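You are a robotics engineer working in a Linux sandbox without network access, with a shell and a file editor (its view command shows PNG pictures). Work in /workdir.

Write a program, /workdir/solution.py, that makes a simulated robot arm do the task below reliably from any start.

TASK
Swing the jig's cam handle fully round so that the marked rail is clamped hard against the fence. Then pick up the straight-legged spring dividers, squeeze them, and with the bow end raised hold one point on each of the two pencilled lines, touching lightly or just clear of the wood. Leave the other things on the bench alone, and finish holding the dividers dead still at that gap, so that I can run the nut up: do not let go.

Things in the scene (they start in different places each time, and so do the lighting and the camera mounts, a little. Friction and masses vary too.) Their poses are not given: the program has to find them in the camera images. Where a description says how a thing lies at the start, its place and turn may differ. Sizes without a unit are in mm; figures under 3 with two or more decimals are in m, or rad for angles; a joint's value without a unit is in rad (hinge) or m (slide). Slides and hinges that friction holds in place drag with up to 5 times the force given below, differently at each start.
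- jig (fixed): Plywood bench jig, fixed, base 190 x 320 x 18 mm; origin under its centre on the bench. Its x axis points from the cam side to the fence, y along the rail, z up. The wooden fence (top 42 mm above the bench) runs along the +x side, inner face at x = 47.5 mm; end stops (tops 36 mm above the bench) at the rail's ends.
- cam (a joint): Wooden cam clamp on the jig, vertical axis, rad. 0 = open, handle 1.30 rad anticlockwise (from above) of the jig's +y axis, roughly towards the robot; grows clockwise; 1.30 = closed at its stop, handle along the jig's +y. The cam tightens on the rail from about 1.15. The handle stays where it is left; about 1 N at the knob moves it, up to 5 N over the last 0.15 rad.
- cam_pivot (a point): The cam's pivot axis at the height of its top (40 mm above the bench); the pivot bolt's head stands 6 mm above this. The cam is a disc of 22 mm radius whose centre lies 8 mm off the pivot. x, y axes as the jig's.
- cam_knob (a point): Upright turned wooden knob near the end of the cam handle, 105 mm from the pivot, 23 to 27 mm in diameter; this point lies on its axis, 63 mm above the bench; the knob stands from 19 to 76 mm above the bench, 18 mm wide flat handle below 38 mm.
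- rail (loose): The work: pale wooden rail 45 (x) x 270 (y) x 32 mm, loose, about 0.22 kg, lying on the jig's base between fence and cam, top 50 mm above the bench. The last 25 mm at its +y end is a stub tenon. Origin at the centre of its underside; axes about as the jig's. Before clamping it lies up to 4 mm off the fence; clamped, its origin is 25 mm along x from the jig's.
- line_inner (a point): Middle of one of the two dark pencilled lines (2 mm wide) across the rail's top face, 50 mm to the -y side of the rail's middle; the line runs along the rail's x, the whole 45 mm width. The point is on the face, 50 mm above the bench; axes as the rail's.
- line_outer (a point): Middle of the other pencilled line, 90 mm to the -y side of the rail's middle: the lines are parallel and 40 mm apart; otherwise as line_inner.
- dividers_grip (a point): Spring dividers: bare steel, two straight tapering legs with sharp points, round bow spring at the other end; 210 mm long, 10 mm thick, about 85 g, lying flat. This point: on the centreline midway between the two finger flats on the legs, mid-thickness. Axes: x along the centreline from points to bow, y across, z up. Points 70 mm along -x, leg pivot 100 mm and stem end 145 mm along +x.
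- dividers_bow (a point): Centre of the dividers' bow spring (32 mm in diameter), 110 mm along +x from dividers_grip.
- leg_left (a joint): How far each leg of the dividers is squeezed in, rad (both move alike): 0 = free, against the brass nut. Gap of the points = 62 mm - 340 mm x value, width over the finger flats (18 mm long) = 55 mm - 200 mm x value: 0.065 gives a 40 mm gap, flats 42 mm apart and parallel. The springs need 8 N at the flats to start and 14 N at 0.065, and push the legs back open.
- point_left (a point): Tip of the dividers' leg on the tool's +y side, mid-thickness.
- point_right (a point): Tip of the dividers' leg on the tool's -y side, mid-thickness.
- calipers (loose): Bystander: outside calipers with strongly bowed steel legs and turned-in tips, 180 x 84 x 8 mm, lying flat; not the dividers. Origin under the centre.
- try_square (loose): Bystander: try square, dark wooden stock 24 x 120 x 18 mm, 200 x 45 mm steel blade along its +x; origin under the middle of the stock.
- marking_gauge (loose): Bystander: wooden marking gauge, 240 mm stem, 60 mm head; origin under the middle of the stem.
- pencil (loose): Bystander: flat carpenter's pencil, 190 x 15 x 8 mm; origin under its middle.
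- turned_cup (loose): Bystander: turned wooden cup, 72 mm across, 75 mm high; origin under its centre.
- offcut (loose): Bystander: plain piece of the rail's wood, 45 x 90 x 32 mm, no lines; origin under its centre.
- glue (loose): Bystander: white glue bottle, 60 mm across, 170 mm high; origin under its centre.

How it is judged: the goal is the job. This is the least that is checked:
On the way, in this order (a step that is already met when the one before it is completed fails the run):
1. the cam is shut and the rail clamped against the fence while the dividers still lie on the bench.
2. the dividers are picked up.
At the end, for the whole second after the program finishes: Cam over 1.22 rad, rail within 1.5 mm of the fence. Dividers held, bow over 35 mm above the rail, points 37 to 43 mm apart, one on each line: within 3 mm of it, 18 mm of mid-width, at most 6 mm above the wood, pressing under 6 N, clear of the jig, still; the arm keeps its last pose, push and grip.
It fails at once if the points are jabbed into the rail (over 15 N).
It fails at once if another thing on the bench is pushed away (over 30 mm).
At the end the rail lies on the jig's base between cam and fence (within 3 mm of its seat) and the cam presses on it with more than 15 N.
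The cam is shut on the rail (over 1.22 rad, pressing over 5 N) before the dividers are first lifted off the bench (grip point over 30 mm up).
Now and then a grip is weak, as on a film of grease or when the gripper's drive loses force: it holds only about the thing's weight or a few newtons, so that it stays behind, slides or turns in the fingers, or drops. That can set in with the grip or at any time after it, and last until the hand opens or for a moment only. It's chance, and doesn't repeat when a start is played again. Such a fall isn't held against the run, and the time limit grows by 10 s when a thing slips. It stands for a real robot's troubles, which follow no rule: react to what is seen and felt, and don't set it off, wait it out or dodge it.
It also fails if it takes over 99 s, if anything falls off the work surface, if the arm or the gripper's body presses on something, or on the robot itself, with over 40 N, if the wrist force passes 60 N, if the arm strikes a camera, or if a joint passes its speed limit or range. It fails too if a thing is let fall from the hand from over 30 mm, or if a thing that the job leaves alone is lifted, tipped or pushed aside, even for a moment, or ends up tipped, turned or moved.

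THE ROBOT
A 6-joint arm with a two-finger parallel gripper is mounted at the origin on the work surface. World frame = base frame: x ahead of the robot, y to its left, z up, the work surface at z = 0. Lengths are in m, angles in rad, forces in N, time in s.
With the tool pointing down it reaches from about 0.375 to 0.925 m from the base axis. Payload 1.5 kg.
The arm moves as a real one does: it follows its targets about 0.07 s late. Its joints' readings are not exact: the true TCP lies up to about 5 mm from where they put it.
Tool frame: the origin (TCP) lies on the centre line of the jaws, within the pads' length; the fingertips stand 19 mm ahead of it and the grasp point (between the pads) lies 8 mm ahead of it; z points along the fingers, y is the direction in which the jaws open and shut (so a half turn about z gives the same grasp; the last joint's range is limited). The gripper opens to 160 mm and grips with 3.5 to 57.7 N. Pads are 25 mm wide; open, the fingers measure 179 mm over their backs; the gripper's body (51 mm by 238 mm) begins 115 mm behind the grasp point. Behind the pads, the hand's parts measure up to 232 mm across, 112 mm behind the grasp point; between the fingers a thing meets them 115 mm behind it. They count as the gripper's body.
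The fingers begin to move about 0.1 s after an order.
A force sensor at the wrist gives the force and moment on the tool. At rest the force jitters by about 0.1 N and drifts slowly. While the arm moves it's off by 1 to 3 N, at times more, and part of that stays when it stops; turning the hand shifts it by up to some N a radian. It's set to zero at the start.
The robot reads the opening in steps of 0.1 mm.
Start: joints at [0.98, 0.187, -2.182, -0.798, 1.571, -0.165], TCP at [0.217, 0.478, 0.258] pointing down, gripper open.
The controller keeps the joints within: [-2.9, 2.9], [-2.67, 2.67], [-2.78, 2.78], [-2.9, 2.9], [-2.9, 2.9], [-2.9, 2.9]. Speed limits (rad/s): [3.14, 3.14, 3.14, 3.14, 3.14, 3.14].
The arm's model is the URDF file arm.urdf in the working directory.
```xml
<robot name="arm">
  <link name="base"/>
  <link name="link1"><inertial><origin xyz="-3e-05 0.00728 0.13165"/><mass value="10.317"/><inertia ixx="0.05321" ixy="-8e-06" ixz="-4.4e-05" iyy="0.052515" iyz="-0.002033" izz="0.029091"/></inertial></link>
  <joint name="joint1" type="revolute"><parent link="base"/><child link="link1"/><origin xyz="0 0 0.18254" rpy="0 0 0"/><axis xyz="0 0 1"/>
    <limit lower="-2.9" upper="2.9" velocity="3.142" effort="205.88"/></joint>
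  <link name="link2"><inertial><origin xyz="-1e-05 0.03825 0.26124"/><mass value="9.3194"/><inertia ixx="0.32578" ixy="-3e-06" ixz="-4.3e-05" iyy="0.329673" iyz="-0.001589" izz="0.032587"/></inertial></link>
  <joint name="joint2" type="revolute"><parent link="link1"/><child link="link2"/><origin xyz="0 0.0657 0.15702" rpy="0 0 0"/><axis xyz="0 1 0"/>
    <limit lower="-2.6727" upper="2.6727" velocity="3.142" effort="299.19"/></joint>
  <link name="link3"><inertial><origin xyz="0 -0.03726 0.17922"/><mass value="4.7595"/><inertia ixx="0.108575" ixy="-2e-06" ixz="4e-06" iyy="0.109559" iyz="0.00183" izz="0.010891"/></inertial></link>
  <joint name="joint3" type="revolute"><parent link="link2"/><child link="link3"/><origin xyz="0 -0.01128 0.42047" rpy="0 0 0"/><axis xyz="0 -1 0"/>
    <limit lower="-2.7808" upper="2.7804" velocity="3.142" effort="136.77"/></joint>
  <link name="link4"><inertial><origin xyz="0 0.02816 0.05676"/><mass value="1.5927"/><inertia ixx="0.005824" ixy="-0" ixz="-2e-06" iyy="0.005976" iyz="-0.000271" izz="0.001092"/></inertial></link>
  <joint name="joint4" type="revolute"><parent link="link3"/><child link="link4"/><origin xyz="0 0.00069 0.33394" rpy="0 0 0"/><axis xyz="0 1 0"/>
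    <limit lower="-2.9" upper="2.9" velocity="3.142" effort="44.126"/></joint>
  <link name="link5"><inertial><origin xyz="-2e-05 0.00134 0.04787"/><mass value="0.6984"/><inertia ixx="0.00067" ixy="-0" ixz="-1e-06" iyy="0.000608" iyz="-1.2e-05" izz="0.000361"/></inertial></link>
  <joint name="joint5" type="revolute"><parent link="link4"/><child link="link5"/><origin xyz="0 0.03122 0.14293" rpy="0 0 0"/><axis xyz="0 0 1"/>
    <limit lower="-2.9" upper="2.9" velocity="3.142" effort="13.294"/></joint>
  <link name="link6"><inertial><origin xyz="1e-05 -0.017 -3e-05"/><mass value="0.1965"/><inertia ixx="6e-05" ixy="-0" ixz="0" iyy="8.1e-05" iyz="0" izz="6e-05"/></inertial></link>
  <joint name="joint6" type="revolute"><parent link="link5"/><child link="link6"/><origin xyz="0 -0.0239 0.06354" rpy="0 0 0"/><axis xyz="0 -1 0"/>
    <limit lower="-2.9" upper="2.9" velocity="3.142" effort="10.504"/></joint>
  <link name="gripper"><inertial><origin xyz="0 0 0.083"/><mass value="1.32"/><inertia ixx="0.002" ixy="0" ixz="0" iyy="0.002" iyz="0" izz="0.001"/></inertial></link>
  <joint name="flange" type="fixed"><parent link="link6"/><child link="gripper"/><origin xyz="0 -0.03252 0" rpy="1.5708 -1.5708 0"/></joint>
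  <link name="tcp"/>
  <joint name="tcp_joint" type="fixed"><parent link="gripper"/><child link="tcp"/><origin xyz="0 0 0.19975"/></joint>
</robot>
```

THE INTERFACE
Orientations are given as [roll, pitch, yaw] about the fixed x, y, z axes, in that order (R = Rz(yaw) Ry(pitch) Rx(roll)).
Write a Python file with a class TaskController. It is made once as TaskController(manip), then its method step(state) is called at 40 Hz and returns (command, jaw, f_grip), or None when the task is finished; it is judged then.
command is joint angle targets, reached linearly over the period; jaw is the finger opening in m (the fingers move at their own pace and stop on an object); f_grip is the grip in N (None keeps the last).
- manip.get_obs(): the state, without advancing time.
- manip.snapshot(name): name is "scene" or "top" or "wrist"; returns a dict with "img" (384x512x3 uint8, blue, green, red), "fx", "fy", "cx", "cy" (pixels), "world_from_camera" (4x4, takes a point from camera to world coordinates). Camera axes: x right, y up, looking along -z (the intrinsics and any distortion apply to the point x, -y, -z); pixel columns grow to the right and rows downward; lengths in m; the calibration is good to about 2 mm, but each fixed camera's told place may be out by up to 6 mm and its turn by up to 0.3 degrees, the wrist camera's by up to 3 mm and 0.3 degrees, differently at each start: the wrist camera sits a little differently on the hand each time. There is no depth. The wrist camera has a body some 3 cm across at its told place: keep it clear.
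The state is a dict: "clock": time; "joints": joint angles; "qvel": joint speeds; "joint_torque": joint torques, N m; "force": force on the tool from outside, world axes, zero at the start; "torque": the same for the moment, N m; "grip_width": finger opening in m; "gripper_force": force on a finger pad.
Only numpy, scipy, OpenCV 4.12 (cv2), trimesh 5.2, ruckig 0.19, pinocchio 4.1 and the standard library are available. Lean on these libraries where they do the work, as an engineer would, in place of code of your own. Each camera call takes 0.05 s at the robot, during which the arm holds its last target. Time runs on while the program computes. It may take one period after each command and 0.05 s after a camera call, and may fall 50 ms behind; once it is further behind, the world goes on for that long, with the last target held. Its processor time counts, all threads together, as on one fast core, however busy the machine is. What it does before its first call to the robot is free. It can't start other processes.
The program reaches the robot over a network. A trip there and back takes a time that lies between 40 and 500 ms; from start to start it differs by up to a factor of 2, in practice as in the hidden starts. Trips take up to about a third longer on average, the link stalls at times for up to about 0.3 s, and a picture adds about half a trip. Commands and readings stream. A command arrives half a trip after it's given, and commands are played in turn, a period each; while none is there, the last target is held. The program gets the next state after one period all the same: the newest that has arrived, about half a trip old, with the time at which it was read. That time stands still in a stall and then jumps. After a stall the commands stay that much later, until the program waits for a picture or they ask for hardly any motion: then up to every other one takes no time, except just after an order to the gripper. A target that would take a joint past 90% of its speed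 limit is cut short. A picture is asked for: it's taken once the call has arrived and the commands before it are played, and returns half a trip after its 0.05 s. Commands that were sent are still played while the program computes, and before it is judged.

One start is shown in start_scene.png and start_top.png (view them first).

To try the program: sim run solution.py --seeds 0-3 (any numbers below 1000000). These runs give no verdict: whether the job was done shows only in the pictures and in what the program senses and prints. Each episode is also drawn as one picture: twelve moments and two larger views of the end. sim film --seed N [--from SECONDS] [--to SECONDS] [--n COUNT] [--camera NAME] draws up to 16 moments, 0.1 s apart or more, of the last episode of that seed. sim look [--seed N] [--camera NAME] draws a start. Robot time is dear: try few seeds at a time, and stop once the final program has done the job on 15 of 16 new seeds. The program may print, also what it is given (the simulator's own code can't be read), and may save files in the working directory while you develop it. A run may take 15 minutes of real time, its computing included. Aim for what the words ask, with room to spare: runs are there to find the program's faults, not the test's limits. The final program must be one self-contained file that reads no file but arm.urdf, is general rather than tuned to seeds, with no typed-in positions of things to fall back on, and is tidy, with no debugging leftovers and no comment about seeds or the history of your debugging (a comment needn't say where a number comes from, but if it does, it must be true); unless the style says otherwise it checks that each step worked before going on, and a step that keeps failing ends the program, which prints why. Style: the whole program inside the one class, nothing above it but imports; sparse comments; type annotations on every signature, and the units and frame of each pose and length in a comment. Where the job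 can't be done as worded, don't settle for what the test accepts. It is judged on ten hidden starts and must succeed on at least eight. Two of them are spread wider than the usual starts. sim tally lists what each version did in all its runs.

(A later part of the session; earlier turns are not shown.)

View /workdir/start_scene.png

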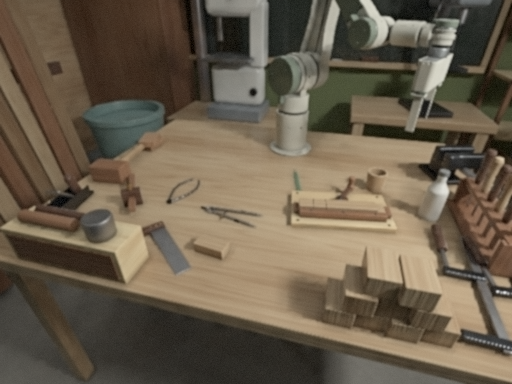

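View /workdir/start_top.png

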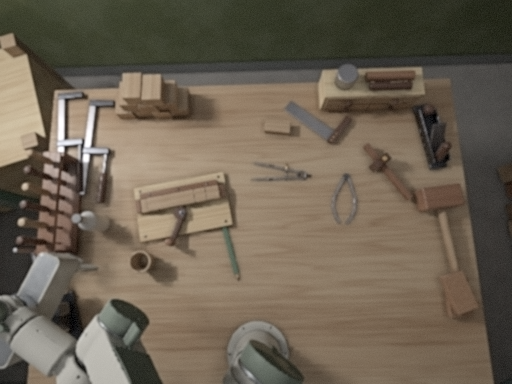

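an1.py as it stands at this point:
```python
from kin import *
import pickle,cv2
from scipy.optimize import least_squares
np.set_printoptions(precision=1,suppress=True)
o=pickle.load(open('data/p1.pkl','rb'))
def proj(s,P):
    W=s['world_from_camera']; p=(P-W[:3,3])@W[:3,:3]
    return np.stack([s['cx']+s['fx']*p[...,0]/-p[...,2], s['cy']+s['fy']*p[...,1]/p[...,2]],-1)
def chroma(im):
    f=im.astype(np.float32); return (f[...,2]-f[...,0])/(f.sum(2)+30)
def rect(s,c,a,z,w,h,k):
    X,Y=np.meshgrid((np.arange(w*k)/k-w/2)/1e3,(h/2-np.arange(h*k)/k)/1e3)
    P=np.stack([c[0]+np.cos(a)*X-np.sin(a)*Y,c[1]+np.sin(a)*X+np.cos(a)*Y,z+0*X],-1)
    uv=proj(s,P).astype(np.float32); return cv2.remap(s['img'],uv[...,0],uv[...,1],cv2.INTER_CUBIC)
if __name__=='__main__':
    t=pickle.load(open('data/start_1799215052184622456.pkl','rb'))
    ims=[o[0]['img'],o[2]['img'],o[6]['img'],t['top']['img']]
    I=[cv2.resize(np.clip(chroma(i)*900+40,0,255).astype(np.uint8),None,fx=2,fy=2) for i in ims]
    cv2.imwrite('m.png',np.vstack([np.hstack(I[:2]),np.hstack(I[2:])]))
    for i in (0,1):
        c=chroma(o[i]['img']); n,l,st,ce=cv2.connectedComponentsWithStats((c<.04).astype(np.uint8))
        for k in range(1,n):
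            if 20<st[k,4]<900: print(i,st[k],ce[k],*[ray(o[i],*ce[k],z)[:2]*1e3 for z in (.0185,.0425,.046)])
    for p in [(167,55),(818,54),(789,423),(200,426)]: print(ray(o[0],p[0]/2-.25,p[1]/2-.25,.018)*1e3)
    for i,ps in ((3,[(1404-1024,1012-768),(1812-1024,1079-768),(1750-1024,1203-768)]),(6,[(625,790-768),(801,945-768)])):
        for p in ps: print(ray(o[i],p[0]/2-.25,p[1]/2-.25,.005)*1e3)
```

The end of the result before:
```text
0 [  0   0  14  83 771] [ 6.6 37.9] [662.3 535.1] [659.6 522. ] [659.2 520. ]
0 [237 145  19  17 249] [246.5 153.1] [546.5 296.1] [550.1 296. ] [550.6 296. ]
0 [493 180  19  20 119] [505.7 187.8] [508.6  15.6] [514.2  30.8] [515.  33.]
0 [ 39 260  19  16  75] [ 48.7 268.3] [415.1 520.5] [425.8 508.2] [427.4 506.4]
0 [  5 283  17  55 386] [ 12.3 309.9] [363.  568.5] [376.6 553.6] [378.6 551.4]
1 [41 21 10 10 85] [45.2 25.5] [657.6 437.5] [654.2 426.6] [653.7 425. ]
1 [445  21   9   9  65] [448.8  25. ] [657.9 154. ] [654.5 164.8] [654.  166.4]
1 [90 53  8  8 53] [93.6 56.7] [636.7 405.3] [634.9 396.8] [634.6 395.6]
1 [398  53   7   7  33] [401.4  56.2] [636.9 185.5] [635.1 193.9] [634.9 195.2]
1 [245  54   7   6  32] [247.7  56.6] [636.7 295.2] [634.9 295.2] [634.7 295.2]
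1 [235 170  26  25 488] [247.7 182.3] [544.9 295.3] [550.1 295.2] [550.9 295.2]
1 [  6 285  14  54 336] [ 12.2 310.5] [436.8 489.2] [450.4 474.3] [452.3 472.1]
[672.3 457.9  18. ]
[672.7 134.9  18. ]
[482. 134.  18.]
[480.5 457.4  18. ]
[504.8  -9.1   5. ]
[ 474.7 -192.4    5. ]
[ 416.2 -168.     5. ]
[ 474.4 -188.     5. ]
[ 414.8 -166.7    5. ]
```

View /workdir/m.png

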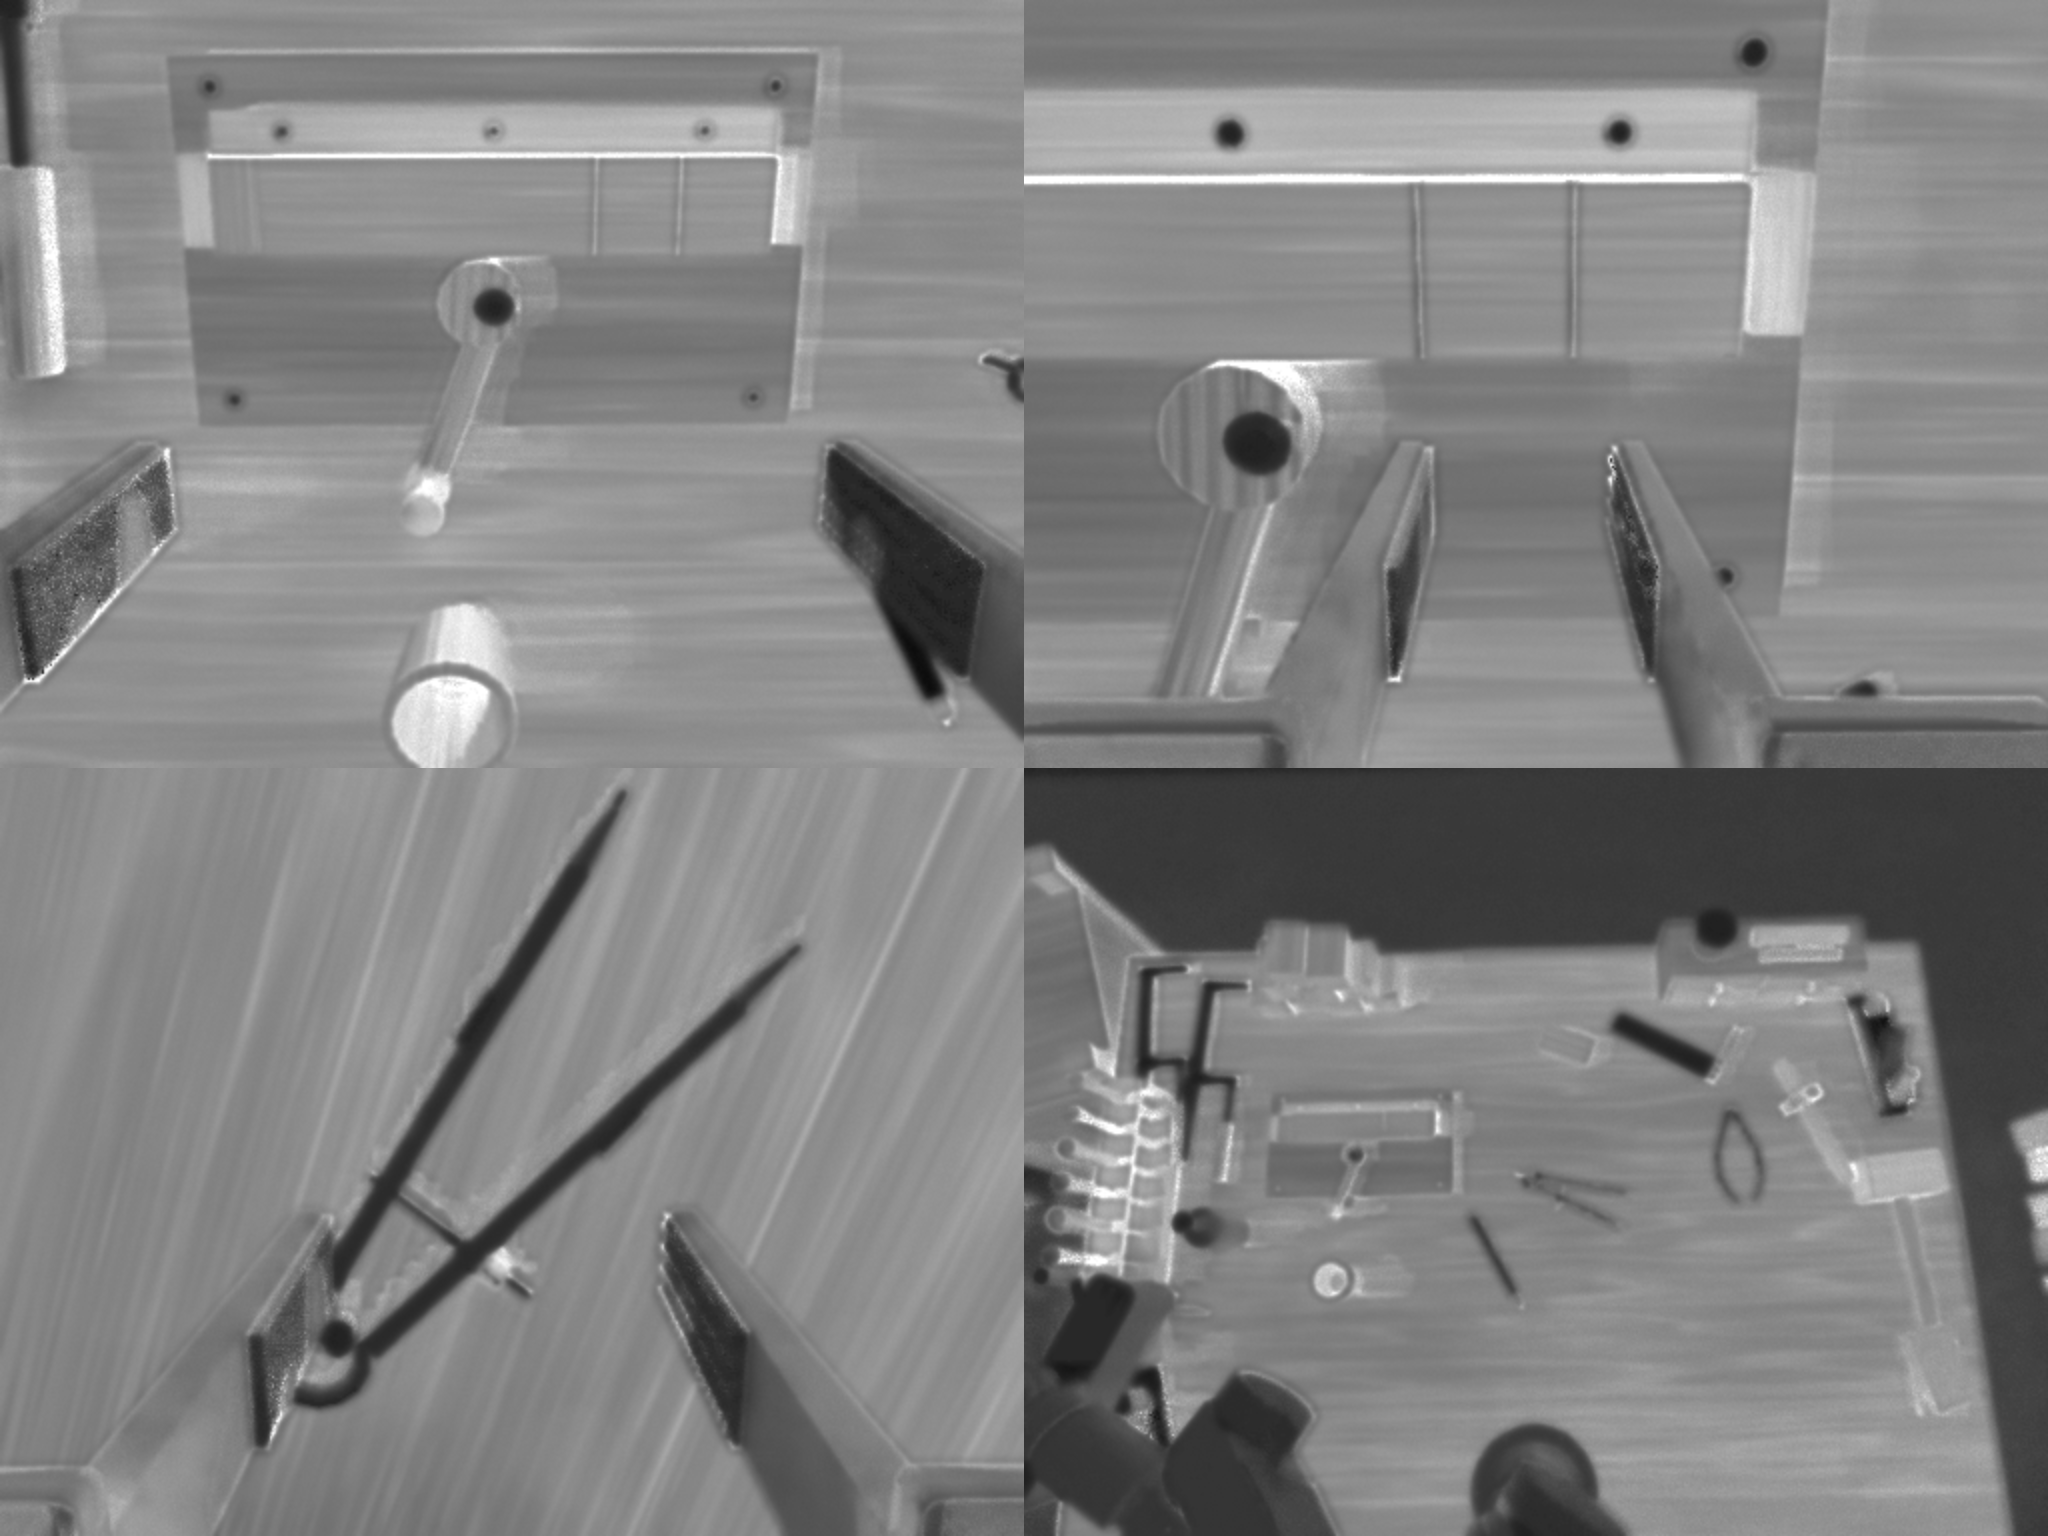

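```bash
cd /workdir; cat > an2.py <<'E'
from an1 import *
np.set_printoptions(precision=2,suppress=True)
def grid(im,w,h,k,step=10):
    im=im.copy()
    for x in range(-int(w/2)//step*step,int(w/2)+1,step):
        u=int((x+w/2)*k); cv2.line(im,(u,0),(u,12),(255,0,0)); cv2.putText(im,str(x),(u-10,24),0,.4,(255,0,0))
        for y in range(-int(h/2)//step*step,int(h/2)+1,step):
            v=int((h/2-y)*k); cv2.circle(im,(u,v),1,(0,0,255),-1); cv2.putText(im,str(y),(0,v+4),0,.4,(255,0,0))
    return im
def blob(s,uv,r=9):
    f=s['img'].astype(np.float32); c=f[...,2]-f[...,0]
    for _ in range(5):
        p=cv2.getRectSubPix(c,(2*r+1,2*r+1),tuple(map(float,uv))); w=np.clip((np.median(p)-p)-.4*(np.median(p)-p.min()),0,None)
        Y,X=np.mgrid[-r:r+1,-r:r+1]; uv=uv+np.array([(w*X).sum(),(w*Y).sum()])/w.sum()
    return uv
def jp(p,P):
    c,s=np.cos(p[3]),np.sin(p[3]); return P@np.array([[c,s,0],[-s,c,0],[0,0,1]])+p[:3]
if __name__=='__main__':
  P=np.array([[80,140,19],[80,-140,19],[-80,140,19],[-80,-140,19],[57.5,100,43],[57.5,0,43],[57.5,-100,43],[-27,0,43]])/1e3
  for i,ids in ((0,range(8)),(1,[0,1,4,5,6,7]),(2,[1,5,6,7])):
    s=o[i]; Q=P[list(ids)]; p=np.array([.5765,.296,.004,0])
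    uv=np.array([blob(s,u,9 if k<7 else 24) for k,u in zip(ids,proj(s,jp(p,Q)))])
    r=least_squares(lambda p:(proj(s,jp(p,Q))-uv).ravel(),p); print(r.x*1e3,r.fun.reshape(-1,2).T)
    if i==1: pj=r.x
  A=grid(rect(o[1],pj,pj[3]-np.pi/2,.05+pj[2],340,140,5),340,140,5)
  B=grid(rect(o[1],pj+[-.04,0,0,0],pj[3]-np.pi/2,.038+pj[2],340,140,5),340,140,5)
  cv2.imwrite('m.png',np.vstack([A,B]))
  # dividers
  R=[]
  for i,bow,t1,t2 in ((3,(1404-1024,1012-768),(1812-1024,1079-768),(1750-1024,1203-768)),):
    b,t1,t2=[ray(o[i],p[0]/2-.25,p[1]/2-.25,.009) for p in (bow,t1,t2)]; m=(t1+t2)/2; print(np.linalg.norm(b-m),np.linalg.norm(t1-t2))
    a=np.arctan2(*(b-m)[1::-1]); c=m+(b-m)*(110/180); print(a,c,m+(b-m)*70/180)
  for i in (3,5,6): R.append(grid(rect(o[i],c,a,.009,240,90,7),240,90,7))
  cv2.imwrite('m2.png',np.vstack(R))
  S=[pickle.load(open(f,'rb'))['wrist']['img'] for f in ('data/start_1799215052184622456.pkl','data/start_1799215052286209388.pkl')]+[o[1]['img']]
  cv2.imwrite('m3.png',np.vstack([cv2.resize(np.hstack([i[205:355,:110],i[205:355,395:]]),None,fx=4,fy=4,interpolation=cv2.INTER_CUBIC) for i in S]))
E
python an2.py
```

View /workdir/m.png

View /workdir/m2.png

View /workdir/m3.png

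```text
[577.23 296.11   3.3    2.06] [[ 0.43  0.16  0.25  0.21  0.02 -0.24 -0.25 -0.53]
 [ 0.08 -0.35 -0.21  0.43 -0.09 -0.14 -0.14  0.45]]
[577.35 295.27   3.06   1.67] [[ 0.78  0.42  0.09 -0.52 -0.2  -0.52]
 [ 0.11 -0.26 -0.24 -0.23 -0.22  0.9 ]]
[577.46 294.14   2.03   2.35] [[-0.05  0.8  -0.35 -0.45]
 [-0.06 -0.21 -0.26  0.57]]
0.1791595346678707 0.06267539930355315
1.2368399297828097 [ 0.48 -0.08  0.01] [ 0.47 -0.11  0.01]
```

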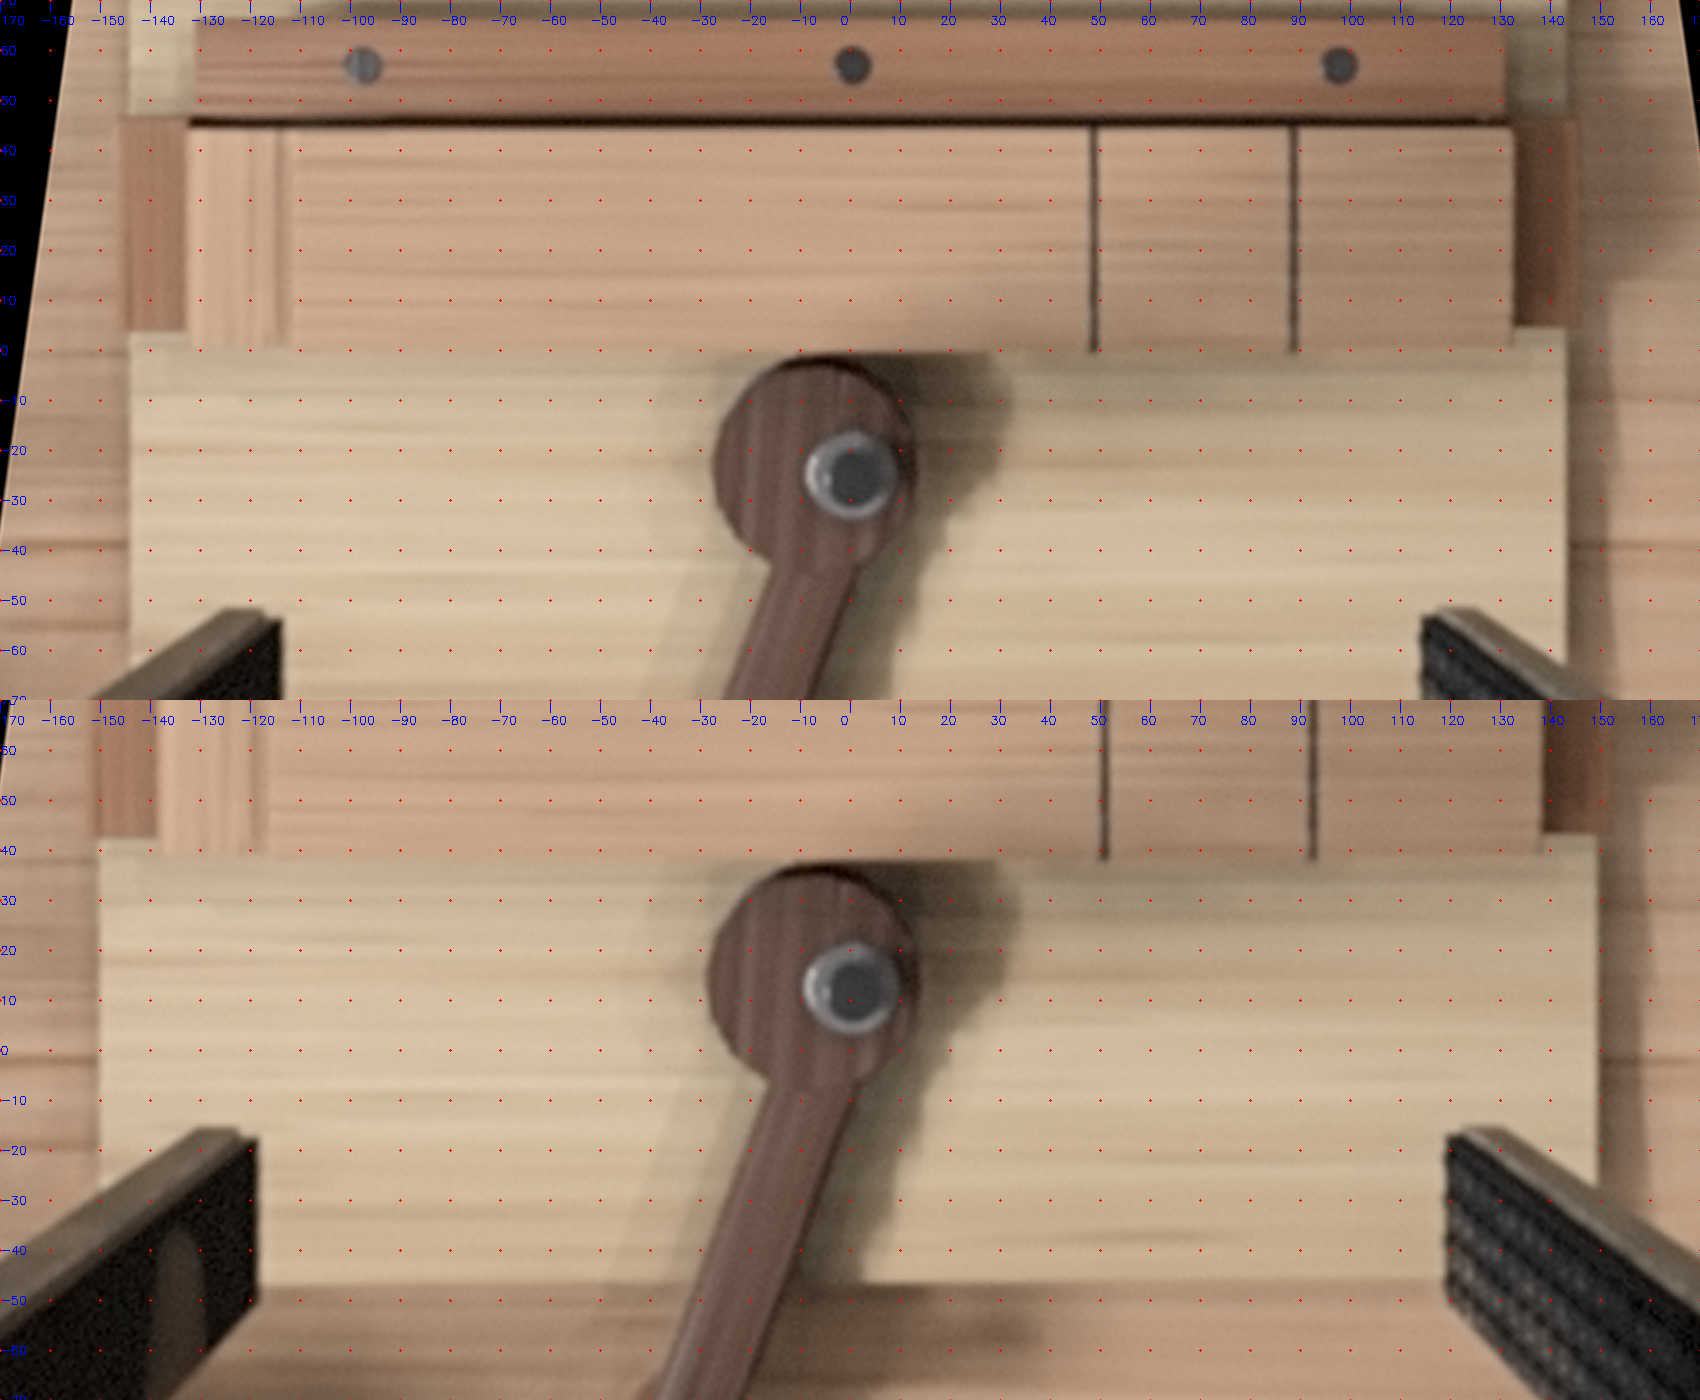

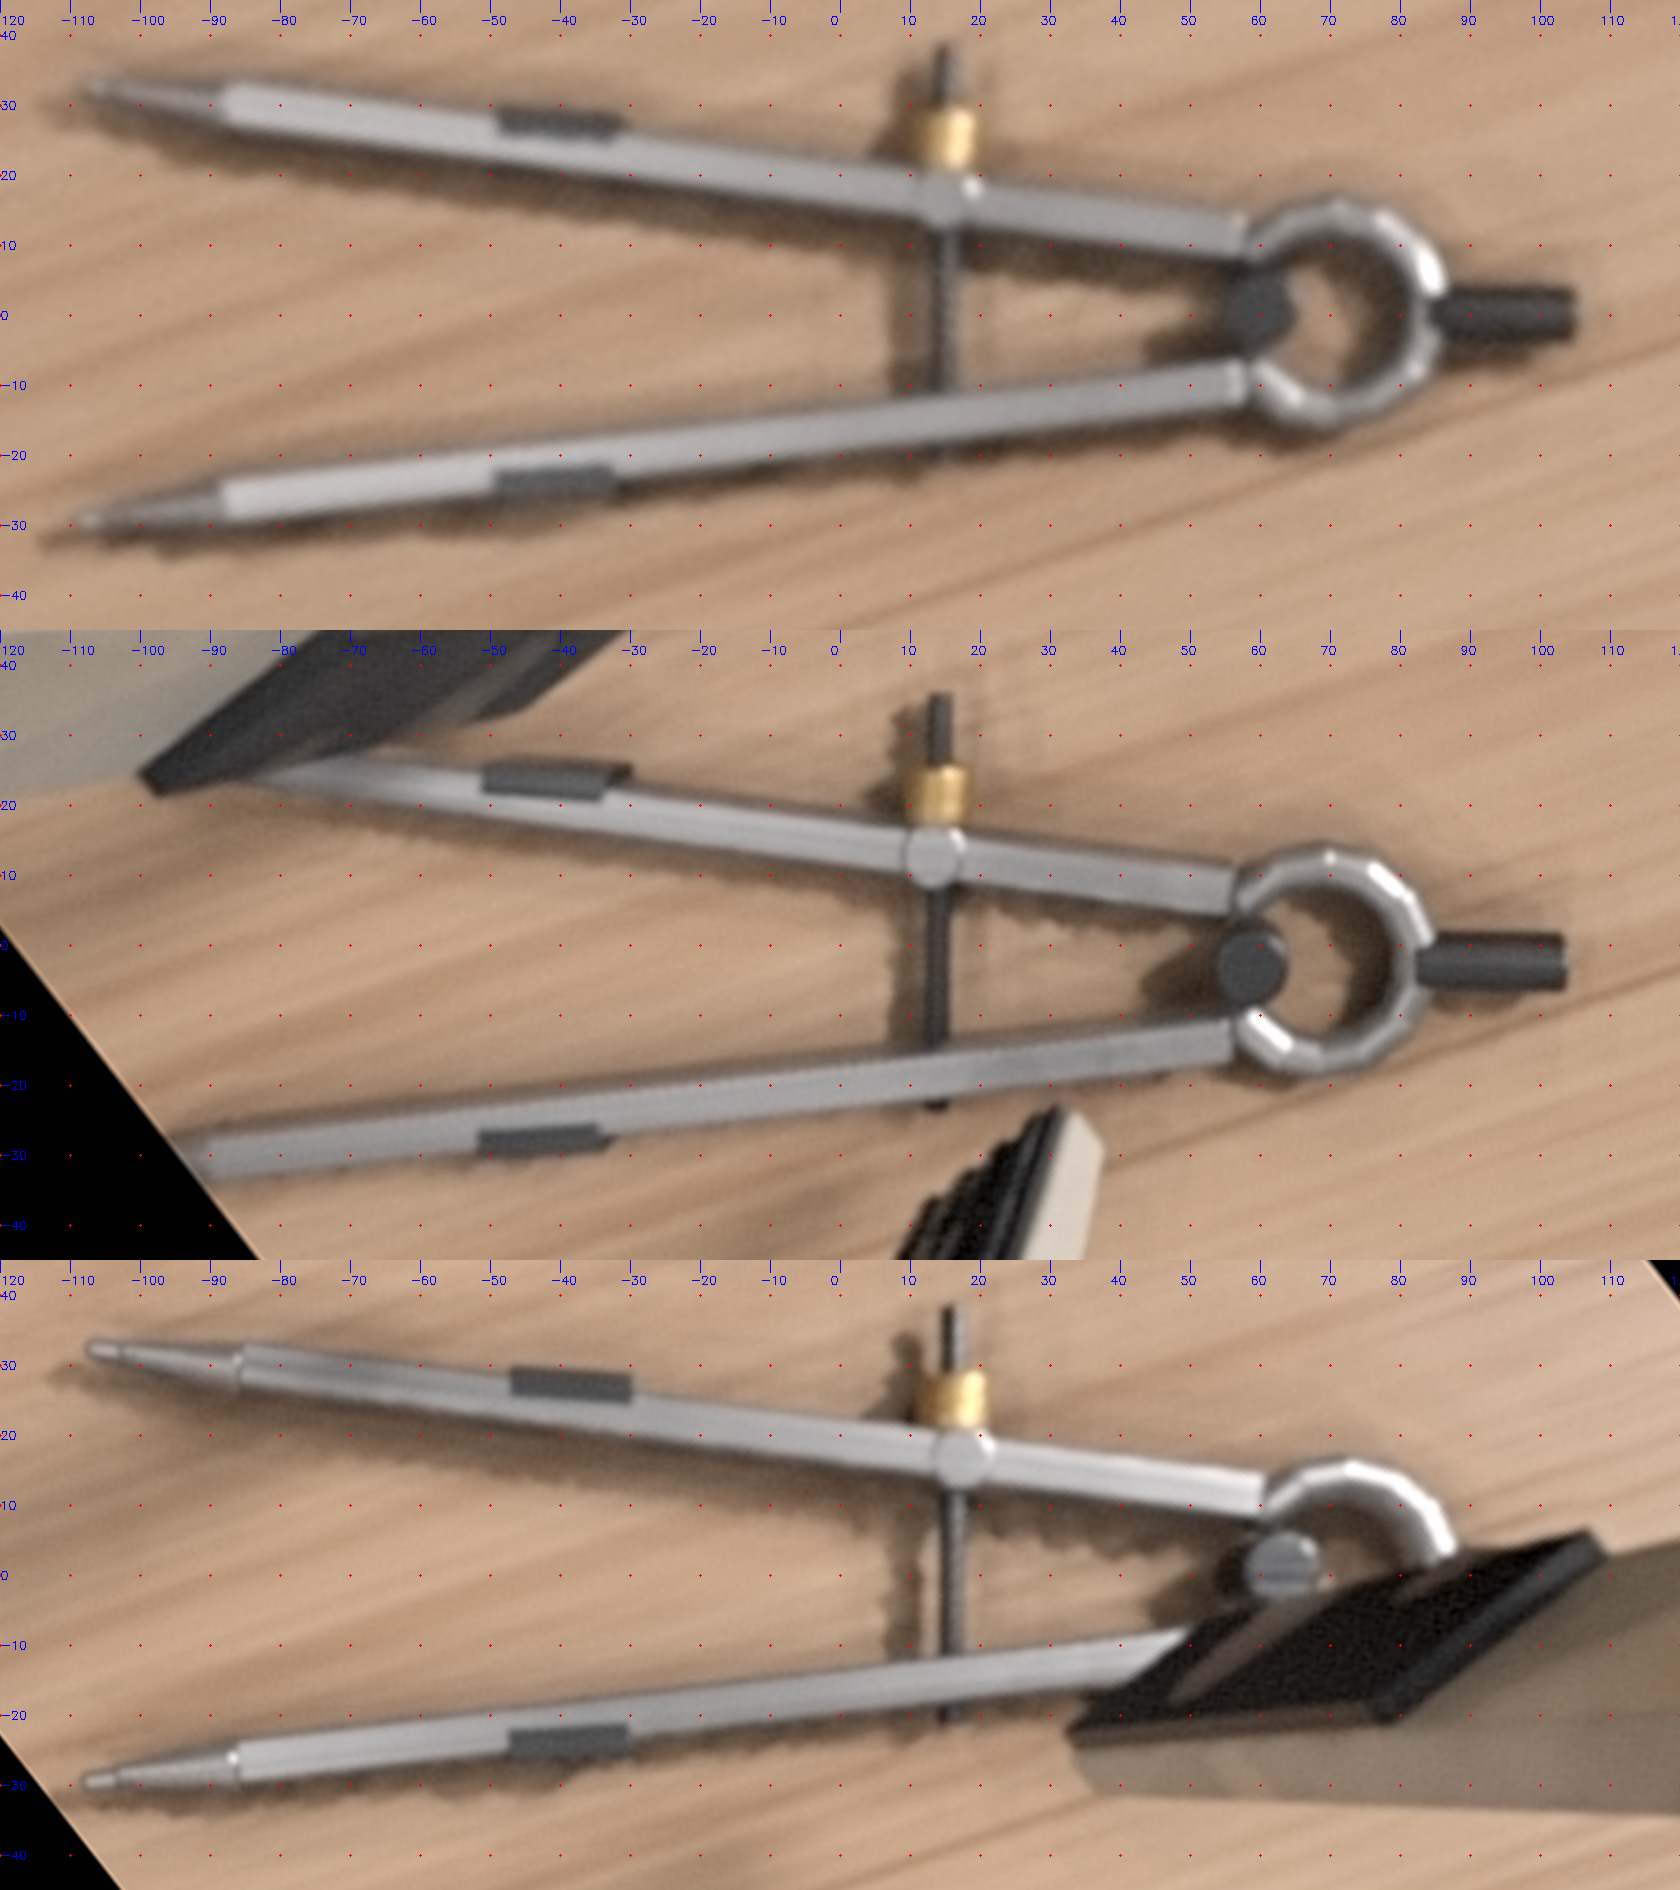

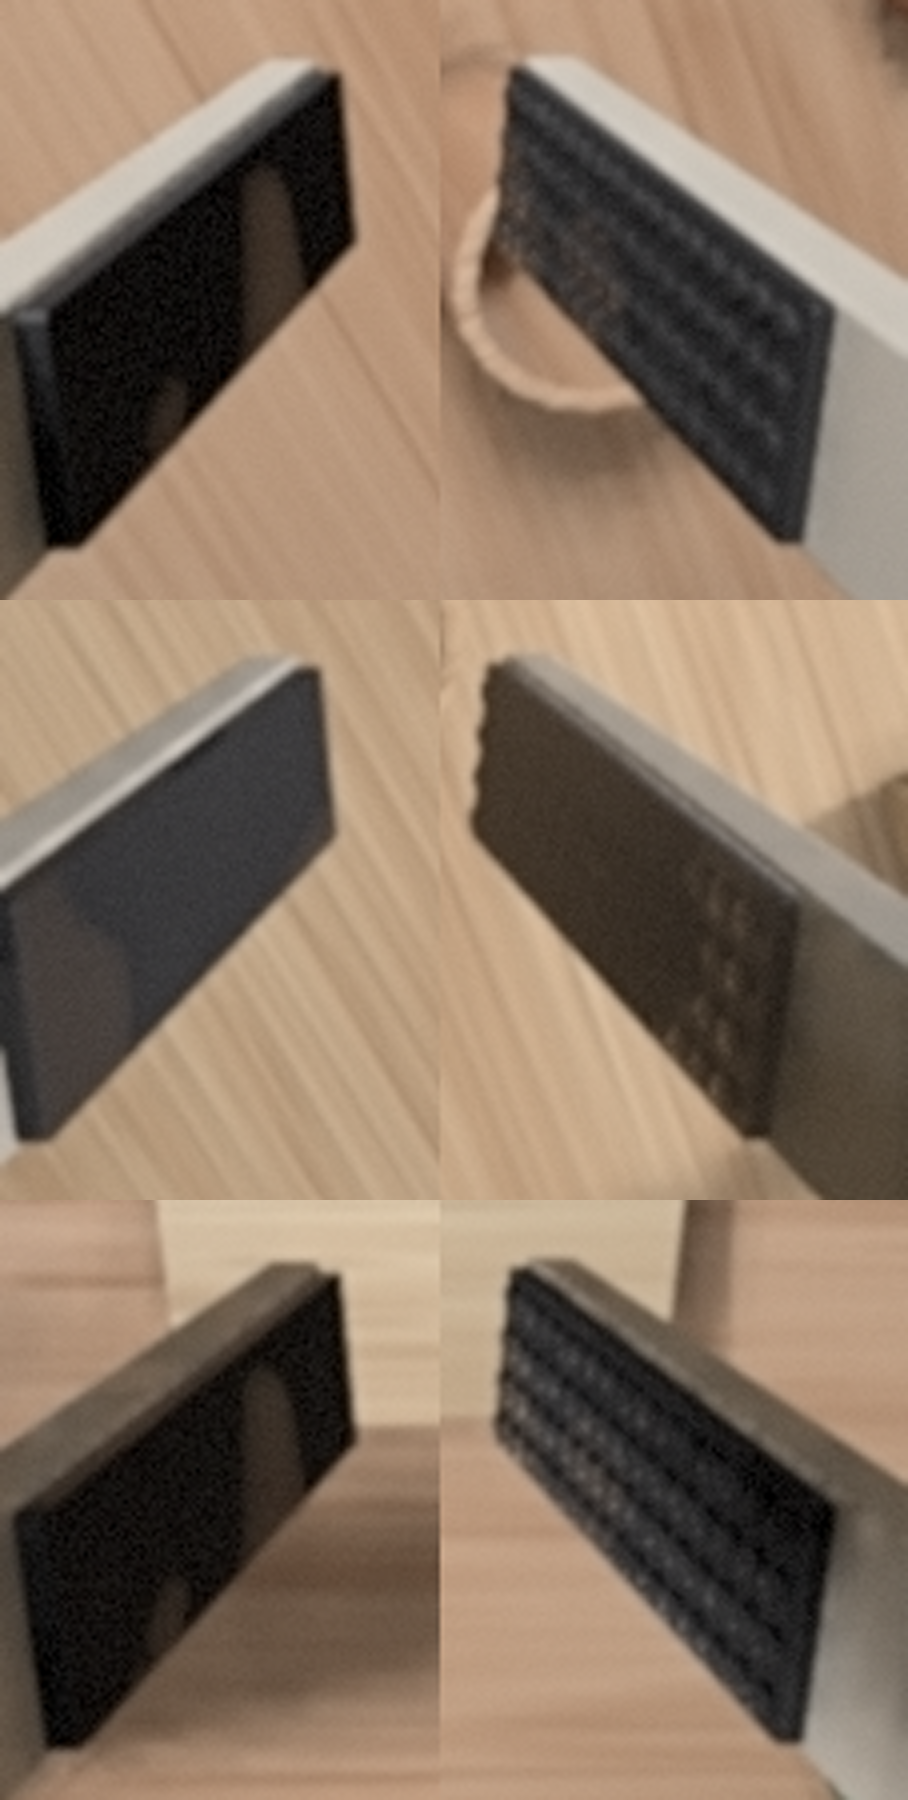

